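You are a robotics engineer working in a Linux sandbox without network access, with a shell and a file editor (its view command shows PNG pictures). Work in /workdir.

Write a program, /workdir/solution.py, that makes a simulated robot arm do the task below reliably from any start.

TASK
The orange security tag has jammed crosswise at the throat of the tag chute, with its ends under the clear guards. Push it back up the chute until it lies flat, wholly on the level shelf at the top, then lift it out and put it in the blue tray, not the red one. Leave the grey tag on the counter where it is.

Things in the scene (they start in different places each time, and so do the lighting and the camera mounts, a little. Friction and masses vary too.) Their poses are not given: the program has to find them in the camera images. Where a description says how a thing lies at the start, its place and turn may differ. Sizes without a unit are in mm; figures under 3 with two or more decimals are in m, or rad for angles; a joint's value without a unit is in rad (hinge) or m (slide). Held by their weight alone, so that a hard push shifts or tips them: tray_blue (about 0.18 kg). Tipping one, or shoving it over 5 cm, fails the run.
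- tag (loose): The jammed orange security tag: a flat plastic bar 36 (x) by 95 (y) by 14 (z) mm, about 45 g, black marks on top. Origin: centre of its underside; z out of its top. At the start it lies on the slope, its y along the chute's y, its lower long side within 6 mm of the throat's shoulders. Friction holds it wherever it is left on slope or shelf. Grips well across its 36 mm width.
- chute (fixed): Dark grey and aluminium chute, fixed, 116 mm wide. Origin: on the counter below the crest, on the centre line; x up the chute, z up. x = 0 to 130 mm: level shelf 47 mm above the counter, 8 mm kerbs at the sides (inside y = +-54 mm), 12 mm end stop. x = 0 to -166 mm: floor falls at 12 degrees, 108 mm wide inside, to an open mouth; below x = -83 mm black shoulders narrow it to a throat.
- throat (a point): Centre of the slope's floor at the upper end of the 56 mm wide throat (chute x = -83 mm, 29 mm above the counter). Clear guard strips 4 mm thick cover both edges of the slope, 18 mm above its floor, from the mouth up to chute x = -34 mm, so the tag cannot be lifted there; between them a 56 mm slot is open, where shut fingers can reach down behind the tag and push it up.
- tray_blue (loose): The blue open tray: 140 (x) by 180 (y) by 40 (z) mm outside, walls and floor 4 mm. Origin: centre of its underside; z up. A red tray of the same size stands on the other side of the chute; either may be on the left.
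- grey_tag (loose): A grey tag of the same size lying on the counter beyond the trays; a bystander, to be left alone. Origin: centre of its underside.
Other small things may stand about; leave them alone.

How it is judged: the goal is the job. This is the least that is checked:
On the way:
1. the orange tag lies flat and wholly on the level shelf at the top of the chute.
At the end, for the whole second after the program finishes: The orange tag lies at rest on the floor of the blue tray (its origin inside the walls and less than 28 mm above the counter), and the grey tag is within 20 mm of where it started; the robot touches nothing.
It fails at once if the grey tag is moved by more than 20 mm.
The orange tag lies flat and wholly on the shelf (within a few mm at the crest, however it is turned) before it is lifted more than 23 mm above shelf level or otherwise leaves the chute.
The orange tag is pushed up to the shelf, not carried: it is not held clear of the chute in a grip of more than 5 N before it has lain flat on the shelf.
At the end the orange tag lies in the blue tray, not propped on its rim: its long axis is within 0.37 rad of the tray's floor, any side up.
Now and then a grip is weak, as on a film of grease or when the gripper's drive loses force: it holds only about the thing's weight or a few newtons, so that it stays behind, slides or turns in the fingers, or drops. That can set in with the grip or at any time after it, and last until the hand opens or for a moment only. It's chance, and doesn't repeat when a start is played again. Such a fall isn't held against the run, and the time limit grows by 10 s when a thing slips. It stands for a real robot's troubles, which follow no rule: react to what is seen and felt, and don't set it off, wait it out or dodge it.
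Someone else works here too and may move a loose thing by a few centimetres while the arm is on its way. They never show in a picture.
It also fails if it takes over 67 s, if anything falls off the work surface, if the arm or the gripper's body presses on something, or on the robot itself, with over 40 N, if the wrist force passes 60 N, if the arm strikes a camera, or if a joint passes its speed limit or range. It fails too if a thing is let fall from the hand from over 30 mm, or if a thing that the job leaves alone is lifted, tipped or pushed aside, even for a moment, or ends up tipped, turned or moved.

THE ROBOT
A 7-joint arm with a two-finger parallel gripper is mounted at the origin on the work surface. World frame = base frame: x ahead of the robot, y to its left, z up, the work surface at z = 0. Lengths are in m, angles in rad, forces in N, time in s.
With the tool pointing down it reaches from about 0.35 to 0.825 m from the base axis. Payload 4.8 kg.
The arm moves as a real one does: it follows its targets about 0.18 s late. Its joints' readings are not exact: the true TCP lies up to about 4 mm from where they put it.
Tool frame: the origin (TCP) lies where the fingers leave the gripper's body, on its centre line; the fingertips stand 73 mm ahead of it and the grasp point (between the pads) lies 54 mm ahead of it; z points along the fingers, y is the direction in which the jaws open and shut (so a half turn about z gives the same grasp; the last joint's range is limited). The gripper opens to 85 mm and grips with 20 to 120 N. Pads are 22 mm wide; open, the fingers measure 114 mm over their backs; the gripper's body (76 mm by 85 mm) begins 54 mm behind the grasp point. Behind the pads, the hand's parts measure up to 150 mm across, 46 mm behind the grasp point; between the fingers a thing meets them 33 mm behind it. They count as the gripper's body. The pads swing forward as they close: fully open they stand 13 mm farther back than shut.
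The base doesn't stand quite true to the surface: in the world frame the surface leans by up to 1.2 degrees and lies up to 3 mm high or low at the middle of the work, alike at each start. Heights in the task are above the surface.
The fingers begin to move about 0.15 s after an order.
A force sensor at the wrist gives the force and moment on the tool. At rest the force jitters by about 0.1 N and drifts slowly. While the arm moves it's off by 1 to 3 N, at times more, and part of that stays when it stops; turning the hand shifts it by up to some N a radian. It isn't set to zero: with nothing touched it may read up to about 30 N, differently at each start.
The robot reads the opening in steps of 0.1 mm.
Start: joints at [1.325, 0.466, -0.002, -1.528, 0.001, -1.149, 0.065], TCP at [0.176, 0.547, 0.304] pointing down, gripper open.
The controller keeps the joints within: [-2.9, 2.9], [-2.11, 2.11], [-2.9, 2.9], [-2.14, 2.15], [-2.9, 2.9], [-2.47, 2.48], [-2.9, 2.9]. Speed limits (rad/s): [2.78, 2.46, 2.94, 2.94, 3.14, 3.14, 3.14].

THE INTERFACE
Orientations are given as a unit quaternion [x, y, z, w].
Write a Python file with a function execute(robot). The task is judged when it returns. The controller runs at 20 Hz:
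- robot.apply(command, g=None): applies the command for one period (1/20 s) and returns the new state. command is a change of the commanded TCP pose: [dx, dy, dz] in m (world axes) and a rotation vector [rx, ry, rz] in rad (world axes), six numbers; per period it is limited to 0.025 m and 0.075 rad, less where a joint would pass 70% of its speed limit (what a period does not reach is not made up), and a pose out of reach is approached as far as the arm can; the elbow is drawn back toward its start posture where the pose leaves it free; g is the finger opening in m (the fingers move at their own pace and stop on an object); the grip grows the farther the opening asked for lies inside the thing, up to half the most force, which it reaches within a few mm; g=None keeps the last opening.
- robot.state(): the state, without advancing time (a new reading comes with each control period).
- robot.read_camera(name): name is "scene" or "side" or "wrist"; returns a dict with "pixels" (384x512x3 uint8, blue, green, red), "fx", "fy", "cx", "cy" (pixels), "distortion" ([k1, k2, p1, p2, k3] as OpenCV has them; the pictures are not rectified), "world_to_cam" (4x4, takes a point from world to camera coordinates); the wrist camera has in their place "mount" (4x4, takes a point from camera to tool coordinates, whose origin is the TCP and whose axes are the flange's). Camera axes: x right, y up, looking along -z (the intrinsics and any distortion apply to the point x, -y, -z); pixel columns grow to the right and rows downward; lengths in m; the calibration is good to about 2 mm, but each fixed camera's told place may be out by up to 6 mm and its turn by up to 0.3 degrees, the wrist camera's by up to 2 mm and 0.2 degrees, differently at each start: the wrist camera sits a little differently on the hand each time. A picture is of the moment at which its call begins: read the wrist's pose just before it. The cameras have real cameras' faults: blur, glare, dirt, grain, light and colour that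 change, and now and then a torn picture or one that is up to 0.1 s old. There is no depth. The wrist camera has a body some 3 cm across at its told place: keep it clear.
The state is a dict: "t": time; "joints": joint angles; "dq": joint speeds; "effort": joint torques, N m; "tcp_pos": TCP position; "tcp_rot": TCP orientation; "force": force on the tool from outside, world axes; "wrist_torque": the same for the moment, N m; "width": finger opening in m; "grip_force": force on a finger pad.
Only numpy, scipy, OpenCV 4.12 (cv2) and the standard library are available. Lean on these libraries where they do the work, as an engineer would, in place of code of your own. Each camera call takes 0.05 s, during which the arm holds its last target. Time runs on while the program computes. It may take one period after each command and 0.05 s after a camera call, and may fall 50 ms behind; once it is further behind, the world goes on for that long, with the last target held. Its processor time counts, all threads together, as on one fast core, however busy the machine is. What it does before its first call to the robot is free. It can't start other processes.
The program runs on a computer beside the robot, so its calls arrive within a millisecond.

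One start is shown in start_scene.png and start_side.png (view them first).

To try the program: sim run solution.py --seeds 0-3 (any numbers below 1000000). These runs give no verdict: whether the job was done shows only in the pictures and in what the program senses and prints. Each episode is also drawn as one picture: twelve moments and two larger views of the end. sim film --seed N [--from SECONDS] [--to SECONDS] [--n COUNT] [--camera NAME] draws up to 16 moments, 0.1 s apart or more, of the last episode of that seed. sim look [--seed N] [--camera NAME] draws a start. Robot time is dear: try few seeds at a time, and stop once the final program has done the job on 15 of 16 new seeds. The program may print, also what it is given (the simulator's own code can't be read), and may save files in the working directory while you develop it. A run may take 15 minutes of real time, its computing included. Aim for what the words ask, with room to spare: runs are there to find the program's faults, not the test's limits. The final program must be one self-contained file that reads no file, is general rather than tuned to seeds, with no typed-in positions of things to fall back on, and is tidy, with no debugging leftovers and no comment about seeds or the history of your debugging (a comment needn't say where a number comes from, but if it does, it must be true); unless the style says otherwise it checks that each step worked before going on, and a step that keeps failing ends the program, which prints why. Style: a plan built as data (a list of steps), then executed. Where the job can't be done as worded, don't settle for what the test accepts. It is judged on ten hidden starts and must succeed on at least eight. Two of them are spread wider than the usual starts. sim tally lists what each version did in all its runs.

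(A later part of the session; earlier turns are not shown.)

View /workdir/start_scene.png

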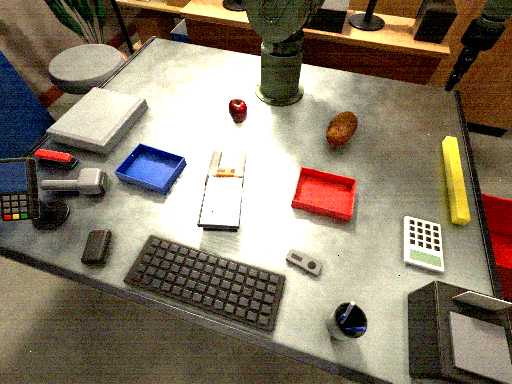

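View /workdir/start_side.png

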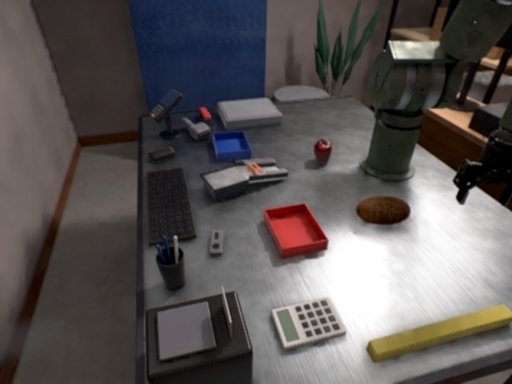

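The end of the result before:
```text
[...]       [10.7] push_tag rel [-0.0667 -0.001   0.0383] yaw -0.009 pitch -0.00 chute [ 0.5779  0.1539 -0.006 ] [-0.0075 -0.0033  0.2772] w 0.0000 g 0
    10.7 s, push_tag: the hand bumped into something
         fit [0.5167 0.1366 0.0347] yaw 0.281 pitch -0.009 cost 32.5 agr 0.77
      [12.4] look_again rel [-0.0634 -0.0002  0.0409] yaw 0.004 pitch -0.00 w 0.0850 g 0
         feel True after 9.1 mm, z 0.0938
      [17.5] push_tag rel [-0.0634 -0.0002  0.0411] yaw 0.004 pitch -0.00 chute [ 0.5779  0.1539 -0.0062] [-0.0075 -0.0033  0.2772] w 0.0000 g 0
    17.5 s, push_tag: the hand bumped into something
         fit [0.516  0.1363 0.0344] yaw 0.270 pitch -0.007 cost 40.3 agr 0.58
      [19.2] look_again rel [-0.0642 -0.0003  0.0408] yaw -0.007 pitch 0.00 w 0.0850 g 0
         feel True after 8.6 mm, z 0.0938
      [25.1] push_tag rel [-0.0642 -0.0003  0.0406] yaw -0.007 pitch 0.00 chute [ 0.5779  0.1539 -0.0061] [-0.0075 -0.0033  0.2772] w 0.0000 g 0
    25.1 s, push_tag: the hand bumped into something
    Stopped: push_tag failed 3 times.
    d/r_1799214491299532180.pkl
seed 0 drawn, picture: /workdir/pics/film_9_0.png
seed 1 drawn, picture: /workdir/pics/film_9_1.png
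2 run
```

```bash
cd /workdir; cat > lg.py <<'E'
import pickle,sys,numpy as np
np.set_printoptions(precision=1,suppress=True,linewidth=200)
L=pickle.load(open(sys.argv[1],'rb')); a,b=map(float,sys.argv[2:4]); f0=L['log'][0][2]['force']
for n,t,s in L['log']:
    if a<=s['t']<=b: print('%.2f'%s['t'],n,t*1000,(s['tcp_pos']-t)*1000,s['force']-f0,'%.1f %.1f'%(s['width']*1000,s['grip_force']))
E
python3 lg.py d/r_1799214491778726103.pkl 8.5 12.8; sim film --seed 0 --from 10 --to 12.6 --n 8 --camera wrist
```

```text
8.53 push_tag [503.   47.4 126.8] [0.7 0.3 8.5] [-0.1  0.4 -0.1] 0.0 0.0
8.58 push_tag [503.   47.4 124.6] [0.5 0.2 8.3] [-0.1  0.1 -0.3] 0.0 0.0
8.63 push_tag [502.9  47.4 122.4] [0.2 0.1 8.1] [-0.  -0.7 -0.5] 0.0 0.0
8.68 push_tag [502.9  47.4 120.2] [-0.  -0.   7.9] [-0.1 -0.3 -0.4] 0.0 0.0
8.73 push_tag [502.9  47.4 118.1] [-0.2 -0.1  7.7] [0.4 0.1 0.3] 0.0 0.0
8.78 push_tag [502.9  47.4 116. ] [-0.3 -0.2  7.6] [ 0.5  0.1 -0.1] 0.0 0.0
8.83 push_tag [502.8  47.4 114. ] [-0.3 -0.2  7.4] [-0.3 -0.1 -0.3] 0.0 0.0
8.88 push_tag [502.8  47.4 112.2] [-0.3  0.2  7.1] [-0.3 -0.1 -0.4] 0.0 0.0
8.93 push_tag [502.8  47.4 110.6] [-0.2  0.8  6.8] [-0.8 -0.   0.2] 0.0 0.0
8.98 push_tag [502.8  47.4 109.2] [-0.2  1.3  6.3] [-0.3 -0.2  0.4] 0.0 0.0
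9.03 push_tag [502.8  47.4 108.1] [-0.1  1.4  5.6] [-0.2 -0.3  0.6] 0.0 0.0
9.08 push_tag [502.7  47.4 107.2] [-0.1  1.3  4.9] [-0.6 -0.3  0.2] 0.0 0.0
9.13 push_tag [502.7  47.4 106.7] [-0.1  1.   4. ] [-0.1 -0.1  0.1] 0.0 0.0
9.18 push_tag [502.7  47.4 106.5] [-0.1  0.7  3. ] [-0.1 -0.1  0.1] 0.0 0.0
9.23 push_tag [502.7  47.4 106.5] [-0.1  0.4  2. ] [-0.3  0.  -0.2] 0.0 0.0
9.28 push_tag [502.7  47.4 106.5] [-0.1  0.3  1.3] [-0.1 -0.   0. ] 0.0 0.0
9.33 push_tag [502.7  47.4 106.5] [-0.1  0.2  0.9] [-0.   0.1 -0.1] 0.0 0.0
9.38 push_tag [502.7  47.4 106.5] [-0.   0.2  0.8] [ 0.   0.1 -0. ] 0.0 0.0
9.43 push_tag [502.7  47.4 106.5] [0.1 0.2 0.8] [-0.  -0.   0.1] 0.0 0.0
9.48 push_tag [502.7  47.4 106.5] [0.1 0.3 0.8] [-0.1 -0.   0. ] 0.0 0.0
9.53 push_tag [502.7  47.4 106.5] [0.2 0.3 0.8] [ 0.  -0.1 -0.1] 0.0 0.0
9.58 push_tag [502.7  47.4 105.9] [0.2 0.3 1.4] [-0.1 -0.  -0. ] 0.0 0.0
9.63 push_tag [502.7  47.4 105.3] [0.2 0.3 2. ] [ 0. -0.  0.] 0.0 0.0
9.68 push_tag [502.7  47.4 104.7] [0.4 0.4 2.6] [-0.  -0.1  0.1] 0.0 0.0
9.73 push_tag [502.7  47.4 104.1] [0.6 0.4 3.1] [-0.1 -0.1 -0. ] 0.0 0.0
9.78 push_tag [502.7  47.4 103.5] [0.7 0.4 3.3] [-0.1 -0.1  0. ] 0.0 0.0
9.83 push_tag [502.7  47.4 102.9] [0.7 0.4 3.4] [-0.1 -0.1  0.2] 0.0 0.0
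9.88 push_tag [502.7  47.4 102.3] [0.8 0.4 3.4] [-0.2 -0.2 -0. ] 0.0 0.0
9.93 push_tag [502.7  47.4 101.7] [0.7 0.4 3.2] [-0.4  0.1 -0. ] 0.0 0.0
9.98 push_tag [502.7  47.4 101.1] [0.7 0.4 3. ] [-0.2  0.2 -0. ] 0.0 0.0
10.03 push_tag [502.7  47.4 100.5] [0.3 0.3 2.7] [-0.1  0.5 -0.4] 0.0 0.0
10.08 push_tag [502.7  47.4  99.9] [-0.2  0.2  2.4] [-0.1  0.3 -0.1] 0.0 0.0
10.13 push_tag [502.7  47.4  99.3] [-0.4  0.1  2.3] [ 0.1  0.1 -0.3] 0.0 0.0
10.18 push_tag [502.7  47.4  98.7] [-0.4  0.1  2.3] [-0.1  0.1 -0.1] 0.0 0.0
10.23 push_tag [502.7  47.4  98.1] [-0.3  0.4  2.4] [-0.4  0.1  0. ] 0.0 0.0
10.28 push_tag [502.7  47.4  97.5] [-0.2  0.6  2.5] [-0.1 -0.1 -0. ] 0.0 0.0
10.33 push_tag [502.7  47.4  96.9] [-0.   0.7  2.6] [ 0.  -0.  -0.1] 0.0 0.0
10.38 push_tag [502.7  47.4  96.3] [0.1 0.6 2.7] [-0.2 -0.1 -0. ] 0.0 0.0
10.43 push_tag [502.7  47.4  95.7] [0.2 0.4 2.8] [ 0. -0.  0.] 0.0 0.0
10.48 push_tag [502.7  47.4  95.1] [0.3 0.3 2.9] [0.1 0.  0. ] 0.0 0.0
10.53 push_tag [502.7  47.4  94.5] [0.4 0.2 2.9] [-0.   0.   0.1] 0.0 0.0
10.58 push_tag [502.7  47.4  93.9] [0.5 0.2 2.9] [-0.1 -0.   0.1] 0.0 0.0
10.63 push_tag [502.7  47.4  93.3] [0.6 0.2 2.9] [ 0.1 -0.3  0.5] 0.0 0.2
10.68 push_tag [502.7  47.4  92.7] [0.7 0.2 3. ] [-1.3  0.  21.3] -0.0 10.5
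10.73 push_tag [502.7  47.4  95.7] [ 0.8  0.2 -0.3] [-3.2  0.4 46.8] -0.0 23.3
10.78 push_tag [502.7  47.3  96.7] [ 0.8  0.2 -1.3] [-3.5  0.5 51.9] -0.0 25.6
10.83 push_tag [502.7  47.3  98.4] [ 0.9  0.2 -3.1] [-3.4  0.6 52.2] -0.0 25.8
10.88 push_tag [502.7  47.3  99.4] [ 0.9  0.2 -4. ] [-3.4  0.7 52.3] -0.0 25.8
10.93 push_tag [502.7  47.3  99.4] [ 0.9  0.2 -4. ] [-3.8  0.3 48.2] -0.0 24.0
10.98 push_tag [502.7  47.3  99.4] [ 0.9  0.2 -3.8] [-5.9 -0.5 33.6] -0.0 17.0
11.03 push_tag [502.7  47.3  99.4] [ 0.8  0.2 -3.6] [-3.5 -0.6 18.4] -0.0 9.2
11.08 push_tag [502.7  47.3  99.4] [ 0.7  0.2 -3.5] [-1.9 -0.6  9.6] -0.0 4.9
11.13 push_tag [502.7  47.3  99.4] [ 0.7  0.2 -3.4] [-0.6 -0.5  7.1] -0.0 3.6
11.18 push_tag [504.6  46.8  99.8] [-1.3  0.8 -3.8] [ 0.3 -0.1  6.9] -0.0 3.4
11.23 push_tag [506.5  46.3 100.2] [-3.3  1.3 -4.2] [2.7 0.5 6.7] 0.0 3.1
11.28 push_tag [508.4  45.7 100.6] [-5.5  1.8 -4.6] [2.7 1.3 4.6] 0.0 2.1
11.33 push_tag [510.3  45.2 101. ] [-8.3  1.8 -5. ] [0.3 0.5 0.6] 0.0 0.4
11.38 push_tag [512.3  44.6 101.4] [-11.3   1.5  -5.3] [-1.  -0.2 -0.3] 0.0 0.0
11.43 push_tag [514.2  44.1 101.8] [-12.6   1.2  -5. ] [-0.7 -0.3 -0.9] 0.0 0.0
11.48 push_tag [516.1  43.5 102.2] [-11.9   1.4  -4.1] [-0.6 -0.  -0.9] 0.0 0.0
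11.53 push_tag [518.   43.  102.6] [-10.2   1.9  -2.8] [-1.  -0.2 -0.3] -0.0 0.1
11.58 push_tag [519.9  42.5 103. ] [-8.4  2.6 -1.5] [-0.2  0.2 -0.3] 0.0 0.0
11.63 push_tag [521.8  41.9 103.4] [-7.1  3.1 -0.4] [-0.3 -0.1  0.8] -0.0 0.1
11.68 push_tag [523.7  41.4 103.8] [-6.3  3.1  0.4] [-0.1 -0.4  0.6] -0.0 0.1
11.73 push_tag [525.7  40.8 104.2] [-6.   2.9  0.7] [ 0.4 -0.4  0.2] -0.0 0.1
11.78 push_tag [527.6  40.3 104.6] [-6.   2.7  0.7] [-0.1 -0.3  0.3] -0.0 0.2
11.83 push_tag [529.5  39.7 105. ] [-6.3  2.5  0.3] [-2.4  0.7  4.1] -0.0 1.8
11.88 push_tag [531.4  39.2 105.4] [-6.8  2.5 -0.1] [-6.6  2.2 13.1] -0.0 5.6
11.93 push_tag [533.3  38.7 105.8] [-7.2  2.5 -0.5] [-10.2   3.5  22.5] -0.0 9.4
11.98 push_tag [529.5  39.7 105. ] [-1.8  0.9  0.5] [-12.8   4.   27.3] -0.0 11.4
12.03 push_tag [525.7  40.8 104.2] [ 3.5 -0.5  1.5] [-14.7   3.6  31.1] -0.0 13.0
12.08 push_tag [521.8  41.9 103.4] [ 7.7 -1.7  2.3] [-15.2   3.5  33.2] -0.0 13.2
12.13 push_tag [518.   43.  102.6] [11.5 -2.8  3.1] [-15.3   3.8  33. ] -0.0 13.4
12.18 push_tag [514.2  44.1 101.8] [14.8 -3.8  3.5] [ 1.3 -0.4  0.1] -0.0 0.0
12.23 push_tag [514.2  44.1 101.8] [13.8 -3.3  2.2] [0.8 0.2 0.3] -0.0 0.0
12.28 push_tag [514.2  44.1 101.8] [10.7 -2.5  0.6] [ 0.1  0.2 -0.3] 0.0 0.0
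12.33 push_tag [514.2  44.1 101.8] [ 6.9 -1.6 -0.8] [-0.1  0.5  0.1] 0.0 0.0
12.38 push_tag [514.2  44.1 101.8] [ 3.8 -1.  -1.5] [-0.8  0.5 -0.5] 0.0 0.0
12.43 push_tag [514.2  44.1 101.8] [ 1.8 -0.8 -1.4] [-0.8  0.3 -0.2] 0.0 0.0
12.48 push_tag [514.2  44.1 101.8] [ 1.1 -0.8 -0.7] [-0.3  0.2  0.1] 0.0 0.0
12.53 push_tag [514.2  44.1 101.8] [ 1.1 -0.4  0.1] [-0.2  0.6  0.1] 0.0 0.0
12.58 push_tag [514.2  44.1 101.8] [ 1.4 -0.1  0.9] [ 0.   0.2 -0.1] 0.0 0.0
12.63 push_tag [514.2  44.1 101.8] [1.6 0.1 1.3] [-0.2  0.2  0.3] 0.0 0.0
12.68 push_tag [514.2  44.1 101.8] [1.5 0.2 1.5] [-0.   0.  -0.1] 0.0 0.0
12.73 look_again [514.2  44.1 102.9] [1.3 0.3 0.3] [-0.2 -0.  -0.1] 0.0 0.0
12.78 look_again [514.2  44.1 106. ] [ 0.9  0.3 -2.9] [-0.3  0.2  0. ] 0.0 0.0
picture: /workdir/pics/part_0_0.png
```

View /workdir/pics/part_0_0.png

```bash
cd /workdir; python3 lg.py d/r_1799214491778726103.pkl 17.6 19.2; echo;  python3 lg.py d/r_1799214491299532180.pkl 8.6 10.3;echo;  python3 lg.py d/r_1799214491299532180.pkl 22.6 24.6
```

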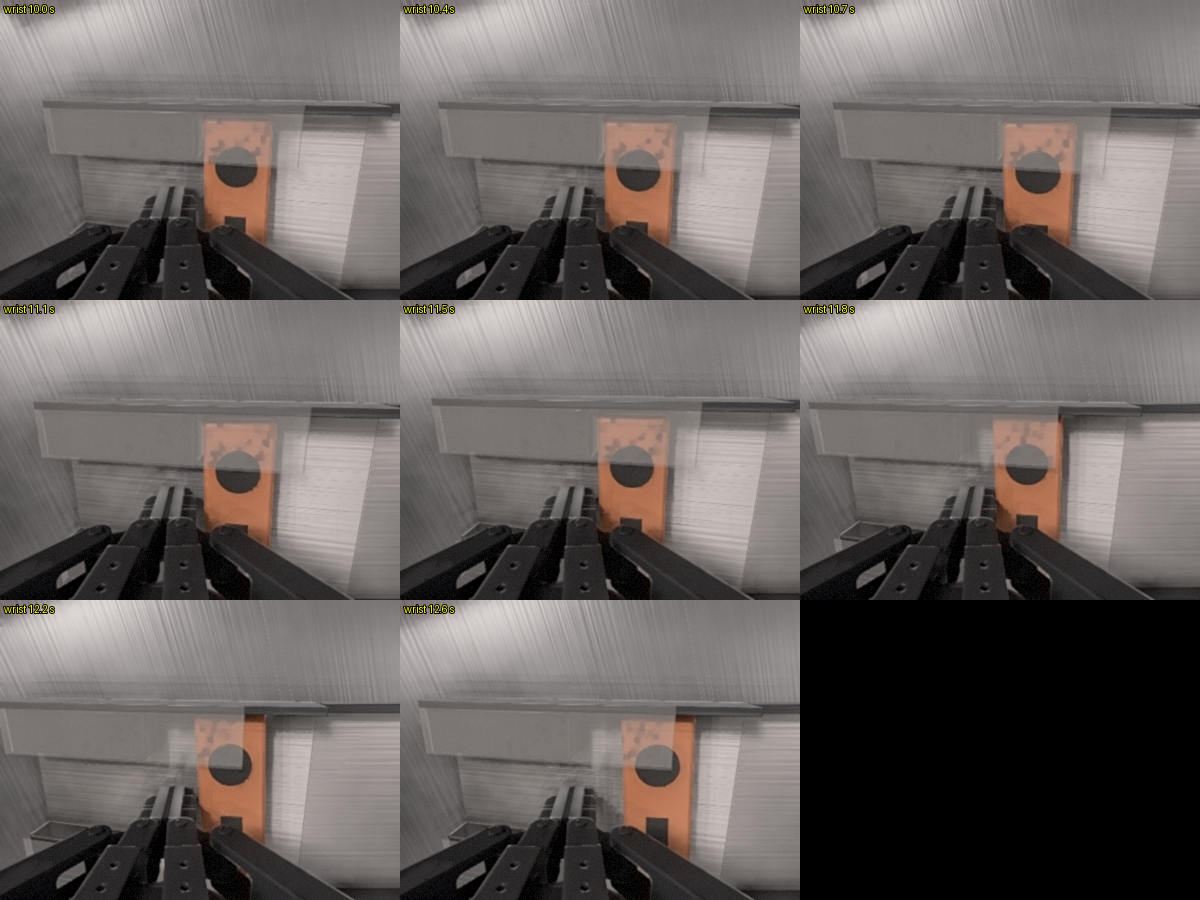

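```text
17.63 push_tag [524.8  44.1 104.8] [0.7 0.5 3.3] [-0.2  0.2 -0.3] 0.0 0.0
17.68 push_tag [524.8  44.1 104.2] [0.7 0.5 3.4] [-0.6  0.2 -0. ] 0.0 0.0
17.73 push_tag [524.8  44.1 103.6] [0.8 0.5 3.3] [-0.4  0.2 -0.1] 0.0 0.0
17.78 push_tag [524.8  44.1 103. ] [0.7 0.4 3.1] [-0.   0.1  0.2] 0.0 0.0
17.83 push_tag [524.8  44.1 102.4] [0.3 0.3 2.8] [-0.1  0.3  0. ] 0.0 0.0
17.88 push_tag [524.8  44.1 101.8] [-0.1  0.3  2.5] [-0.1  0.2 -0.1] 0.0 0.0
17.93 push_tag [524.8  44.1 101.2] [-0.4  0.2  2.3] [-0.2  0.2  0.2] 0.0 0.0
17.98 push_tag [524.8  44.1 100.6] [-0.4  0.2  2.3] [-0.4  0.2  0. ] 0.0 0.0
18.03 push_tag [524.8  44.1 100. ] [-0.3  0.3  2.3] [-0.1  0.   0.2] 0.0 0.0
18.08 push_tag [524.8  44.1  99.4] [-0.1  0.3  2.4] [ 0.1  0.2 -0. ] 0.0 0.0
18.13 push_tag [524.8  44.1  98.8] [-0.   0.3  2.5] [-0.3  0.1  0.1] 0.0 0.0
18.18 push_tag [524.8  44.1  98.2] [0.1 0.3 2.7] [-0.2 -0.2 -0.1] 0.0 0.0
18.23 push_tag [524.8  44.1  97.6] [0.3 0.3 2.8] [-1.8 -0.4  9.6] -0.0 4.9
18.28 push_tag [524.8  44.1 100.4] [ 0.4  0.2 -0.3] [-2.9  0.1 31.3] -0.0 15.7
18.33 push_tag [524.8  44.1 101.4] [ 0.4  0.2 -1.4] [-2.9  0.2 39.2] -0.0 19.5
18.38 push_tag [524.8  44.1 103.1] [ 0.4  0.2 -3.1] [-2.9  0.6 39.1] -0.0 19.4
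18.43 push_tag [524.8  44.1 104.1] [ 0.4  0.2 -4.1] [-3.1  0.3 39.2] -0.0 19.5
18.48 push_tag [524.8  44.1 104.1] [ 0.4  0.2 -4.1] [-3.   0.2 39.1] -0.0 19.5
18.53 push_tag [524.8  44.1 104.1] [ 0.4  0.2 -4. ] [-3.9 -0.1 33.1] -0.0 16.5
18.58 push_tag [524.8  44.1 104.1] [ 0.4  0.3 -3.9] [-5.6 -0.7 21.6] -0.0 11.0
18.63 push_tag [524.8  44.1 104.1] [ 0.3  0.3 -3.7] [-2.4 -0.2 12.2] -0.0 6.3
18.68 push_tag [524.8  44.1 104.1] [ 0.3  0.3 -3.6] [-1.9 -0.1  8.8] -0.0 4.4
18.73 push_tag [526.7  43.6 104.5] [-1.6  0.8 -4. ] [-0.6  0.2  8.3] -0.0 4.1
18.78 push_tag [528.6  43.  104.9] [-3.6  1.4 -4.4] [1.8 0.6 8. ] 0.0 3.7
18.83 push_tag [530.5  42.5 105.3] [-5.7  1.8 -4.8] [4.  3.2 6.8] 0.0 2.9
18.88 push_tag [532.4  42.  105.7] [-8.3  1.8 -5.2] [1.9 2.  3.1] 0.0 1.3
18.93 push_tag [534.3  41.4 106.1] [-11.1   1.5  -5.5] [-0.4  0.1 -0.6] 0.0 0.0
18.98 push_tag [530.5  42.5 105.3] [-6.7 -0.2 -4. ] [-0.7 -0.3 -0.5] 0.0 0.0
19.03 push_tag [526.7  43.6 104.5] [-0.5 -1.3 -2.1] [-0.3 -0.1  0.1] 0.0 0.0
19.08 push_tag [524.8  44.1 104.1] [ 3.3 -1.6 -0.9] [0.4 0.3 0.1] 0.0 0.0
19.13 push_tag [524.8  44.1 104.1] [ 3.4 -1.6 -0.9] [-0.   0.  -0.1] 0.0 0.0
19.18 push_tag [524.8  44.1 104.1] [ 3.5 -1.6 -0.8] [-0.4 -0.1  0.1] 0.0 0.0

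8.63 push_tag [477.8 124.6  96.8] [0.  0.7 2.6] [0.3 0.8 0.1] 0.0 0.0
8.68 push_tag [477.8 124.6  96.2] [0.1 0.8 3. ] [ 0.4  0.7 -0.1] 0.0 0.0
8.73 push_tag [477.8 124.6  95.6] [0.2 0.8 3.1] [ 0.6  0.6 -0.2] 0.0 0.0
8.78 push_tag [477.8 124.6  95. ] [0.1 0.8 3.1] [ 0.5  0.7 -0.2] 0.0 0.0
8.83 push_tag [477.8 124.6  94.4] [0.1 0.8 2.9] [0.5 0.6 0.1] 0.0 0.0
8.88 push_tag [477.8 124.6  93.8] [-0.   0.8  2.7] [ 0.3  0.5 -0. ] 0.0 0.0
8.93 push_tag [477.8 124.6  93.2] [-0.1  0.8  2.5] [ 0.2  0.7 -0.4] 0.0 0.0
8.98 push_tag [477.8 124.6  92.6] [-0.1  0.8  2.4] [ 0.3  0.7 -0.2] 0.0 0.0
9.03 push_tag [477.8 124.6  92. ] [-0.1  0.8  2.3] [ 0.5  0.6 -0.3] 0.0 0.0
9.08 push_tag [477.8 124.6  91.4] [-0.   0.7  2.3] [-0.1  2.5  5.3] -0.0 2.8
9.13 push_tag [477.8 124.6  93.7] [ 0.1  0.7 -0.4] [-2.7  5.9 30.4] -0.0 15.2
9.18 push_tag [477.8 124.6  94.7] [ 0.1  0.7 -1.4] [-2.4  5.8 40. ] -0.0 19.8
9.23 push_tag [477.8 124.6  96.4] [ 0.1  0.7 -3.2] [-2.5  5.9 39.9] -0.0 19.7
9.28 push_tag [477.8 124.6  97.3] [ 0.1  0.7 -4.1] [-2.4  5.9 39.9] -0.0 19.8
9.33 push_tag [477.8 124.6  97.3] [ 0.1  0.7 -4.1] [-2.4  5.8 40. ] -0.0 19.8
9.38 push_tag [477.8 124.6  97.3] [ 0.1  0.7 -4. ] [-3.3  5.  35.3] -0.0 17.6
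9.43 push_tag [477.8 124.6  97.3] [ 0.1  0.7 -3.9] [-4.3  3.7 24.7] -0.0 12.5
9.48 push_tag [477.8 124.6  97.3] [ 0.   0.7 -3.8] [-2.5  3.1 15.8] -0.0 8.0
9.53 push_tag [477.8 124.6  97.3] [-0.   0.7 -3.7] [-0.9  2.7 11.7] -0.0 5.8
9.58 push_tag [477.8 124.6  97.3] [-0.   0.7 -3.7] [-0.   2.9 11.3] -0.0 5.6
9.63 push_tag [479.7 125.1  97.7] [-2.   0.2 -4.1] [ 0.9  3.1 11.1] -0.0 5.4
9.68 push_tag [481.6 125.7  98.2] [-3.9 -0.4 -4.5] [ 3.3  3.5 11. ] 0.0 5.1
9.73 push_tag [483.5 126.2  98.6] [-6.  -1.  -4.9] [6.1 3.3 9.6] 0.0 4.0
9.78 push_tag [485.4 126.8  99. ] [-8.7 -1.8 -5.4] [1.3 0.5 1.9] 0.0 0.8
9.83 push_tag [487.3 127.3  99.4] [-11.   -2.3  -5.5] [ 0.   0.4 -0.3] 0.0 0.0
9.88 push_tag [483.5 126.2  98.6] [-6.1 -0.7 -3.7] [-0.   0.3 -0.2] 0.0 0.0
9.93 push_tag [479.7 125.1  97.7] [ 0.1  1.3 -1.7] [ 0.9  0.9 -0.2] 0.0 0.0
9.98 push_tag [477.8 124.6  97.3] [ 3.9  2.5 -0.5] [ 1.4  1.2 -0. ] 0.0 0.0
10.03 push_tag [477.8 124.6  97.3] [ 4.   2.3 -0.5] [ 0.8  0.8 -0.3] 0.0 0.0
10.08 push_tag [477.8 124.6  97.3] [ 4.1  1.7 -0.3] [ 0.8  0.6 -0.2] 0.0 0.0
10.13 push_tag [477.8 124.6  97.3] [ 4.2  1.  -0. ] [1.  0.5 0.1] 0.0 0.0
10.18 push_tag [477.8 124.6  97.3] [3.5 0.3 0.1] [0.5 0.8 0.2] 0.0 0.0
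10.23 push_tag [477.8 124.6  97.3] [ 2.8 -0.2  0.2] [0.7 0.6 0.2] 0.0 0.0
10.28 push_tag [477.8 124.6  97.3] [ 2.  -0.7  0.3] [ 0.8  0.3 -0.2] 0.0 0.0

22.63 push_tag [480.1 126.   96.8] [0.6 0.5 3.1] [0.3 0.5 0.1] 0.0 0.0
22.68 push_tag [480.1 126.   96.2] [0.6 0.4 2.9] [0.7 0.5 0.2] 0.0 0.0
22.73 push_tag [480.1 126.   95.6] [0.5 0.4 2.8] [ 0.5  0.4 -0.1] 0.0 0.0
22.78 push_tag [480.1 126.   95. ] [0.3 0.3 2.6] [0.7 0.8 0.1] 0.0 0.0
22.83 push_tag [480.1 126.   94.4] [-0.1  0.2  2.4] [0.6 0.7 0. ] 0.0 0.0
22.88 push_tag [480.1 126.   93.8] [-0.3  0.1  2.3] [ 0.5  0.8 -0. ] 0.0 0.0
22.93 push_tag [480.1 126.   93.2] [-0.4  0.   2.4] [0.7 0.9 0.1] 0.0 0.0
22.98 push_tag [480.1 126.   92.6] [-0.3  0.1  2.5] [0.7 0.7 0.2] 0.0 0.0
23.03 push_tag [480.1 126.   92. ] [-0.1  0.1  2.6] [ 0.5  0.7 -0.1] 0.0 0.0
23.08 push_tag [480.1 126.   91.4] [-0.1  0.2  2.7] [ 0.5 -2.5  5.7] -0.0 3.0
23.13 push_tag [480.1 126.   94.2] [ 0.1  0.2 -0.4] [-1.6 -1.1 29.8] -0.0 14.9
23.18 push_tag [480.1 126.   95.1] [ 0.1  0.2 -1.4] [-2.3  3.1 41.4] -0.0 20.5
23.23 push_tag [480.1 126.   96.9] [ 0.1  0.2 -3.2] [-2.2  3.1 41.1] -0.0 20.3
23.28 push_tag [480.1 126.   97.8] [ 0.1  0.2 -4.1] [-2.4  3.2 41.2] -0.0 20.4
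23.33 push_tag [480.1 126.   97.8] [ 0.1  0.2 -4.1] [-2.4  3.  40.7] -0.0 20.1
23.38 push_tag [480.1 126.   97.8] [ 0.1  0.2 -4. ] [-3.4  1.9 31.8] -0.0 15.9
23.43 push_tag [480.1 126.   97.8] [ 0.1  0.2 -3.8] [-4.5  0.5 19.1] -0.0 9.9
23.48 push_tag [480.1 126.   97.8] [-0.   0.2 -3.7] [-0.5  0.3 10.2] -0.0 5.1
23.53 push_tag [480.1 126.   97.8] [-0.1  0.2 -3.6] [0.1 0.1 6.5] -0.0 3.3
23.58 push_tag [482.  126.5  98.2] [-2.  -0.4 -4. ] [1.  0.5 6.1] -0.0 2.9
23.63 push_tag [483.9 127.1  98.7] [-4.  -1.  -4.5] [3.4 0.8 5.7] 0.0 2.6
23.68 push_tag [485.8 127.6  99.1] [-6.4 -1.6 -4.9] [2.3 1.4 2.5] 0.0 1.1
23.73 push_tag [487.8 128.2  99.5] [-9.4 -2.5 -5.3] [-0.1  0.4 -0.6] 0.0 0.0
23.78 push_tag [489.7 128.7  99.9] [-11.8  -3.1  -5.4] [-0.2  0.5 -0.3] 0.0 0.0
23.83 push_tag [491.6 129.3 100.4] [-12.1  -3.1  -4.8] [ 0.1  0.3 -0.4] 0.0 0.0
23.88 push_tag [493.5 129.8 100.8] [-10.9  -2.8  -3.6] [ 0.3  0.9 -0.4] 0.0 0.0
23.93 push_tag [495.4 130.4 101.2] [-9.2 -2.  -2.3] [ 0.7  0.4 -0.3] -0.0 0.2
23.98 push_tag [497.3 130.9 101.7] [-7.7 -1.2 -1. ] [0.9 1.4 0. ] -0.0 0.2
24.03 push_tag [499.2 131.5 102.1] [-6.7 -0.5 -0. ] [ 0.6  0.9 -0.1] -0.0 0.1
24.08 push_tag [501.2 132.  102.5] [-6.2 -0.4  0.6] [ 0.3  0.7 -0.2] -0.0 0.0
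24.13 push_tag [503.1 132.6 102.9] [-6.  -0.7  0.9] [0.  0.8 0.3] -0.0 0.1
24.18 push_tag [505.  133.1 103.4] [-6.1 -0.9  0.7] [0.  0.6 0.8] -0.0 0.2
24.23 push_tag [506.9 133.6 103.8] [-6.4 -1.1  0.3] [-1.9  0.3  4.6] -0.0 1.9
24.28 push_tag [508.8 134.2 104.2] [-6.8 -1.4 -0.2] [-5.5 -0.7 13.3] -0.0 5.4
24.33 push_tag [510.7 134.7 104.6] [-7.2 -1.7 -0.5] [-9.3 -1.8 21.5] -0.0 8.7
24.38 push_tag [506.9 133.6 103.8] [-1.8 -0.2  0.5] [-11.4  -1.9  25.5] -0.0 10.5
24.43 push_tag [503.1 132.6 102.9] [3.6 1.2 1.6] [-12.7  -2.4  30. ] -0.0 12.1
24.48 push_tag [499.2 131.5 102.1] [7.8 2.4 2.4] [-13.5  -2.1  32.8] -0.0 12.6
24.53 push_tag [495.4 130.4 101.2] [11.6  3.5  3.3] [-13.3  -1.9  33.1] -0.0 12.8
24.58 push_tag [491.6 129.3 100.4] [14.8  4.3  3.6] [-5.2 -0.2 13.3] -0.0 5.2
```

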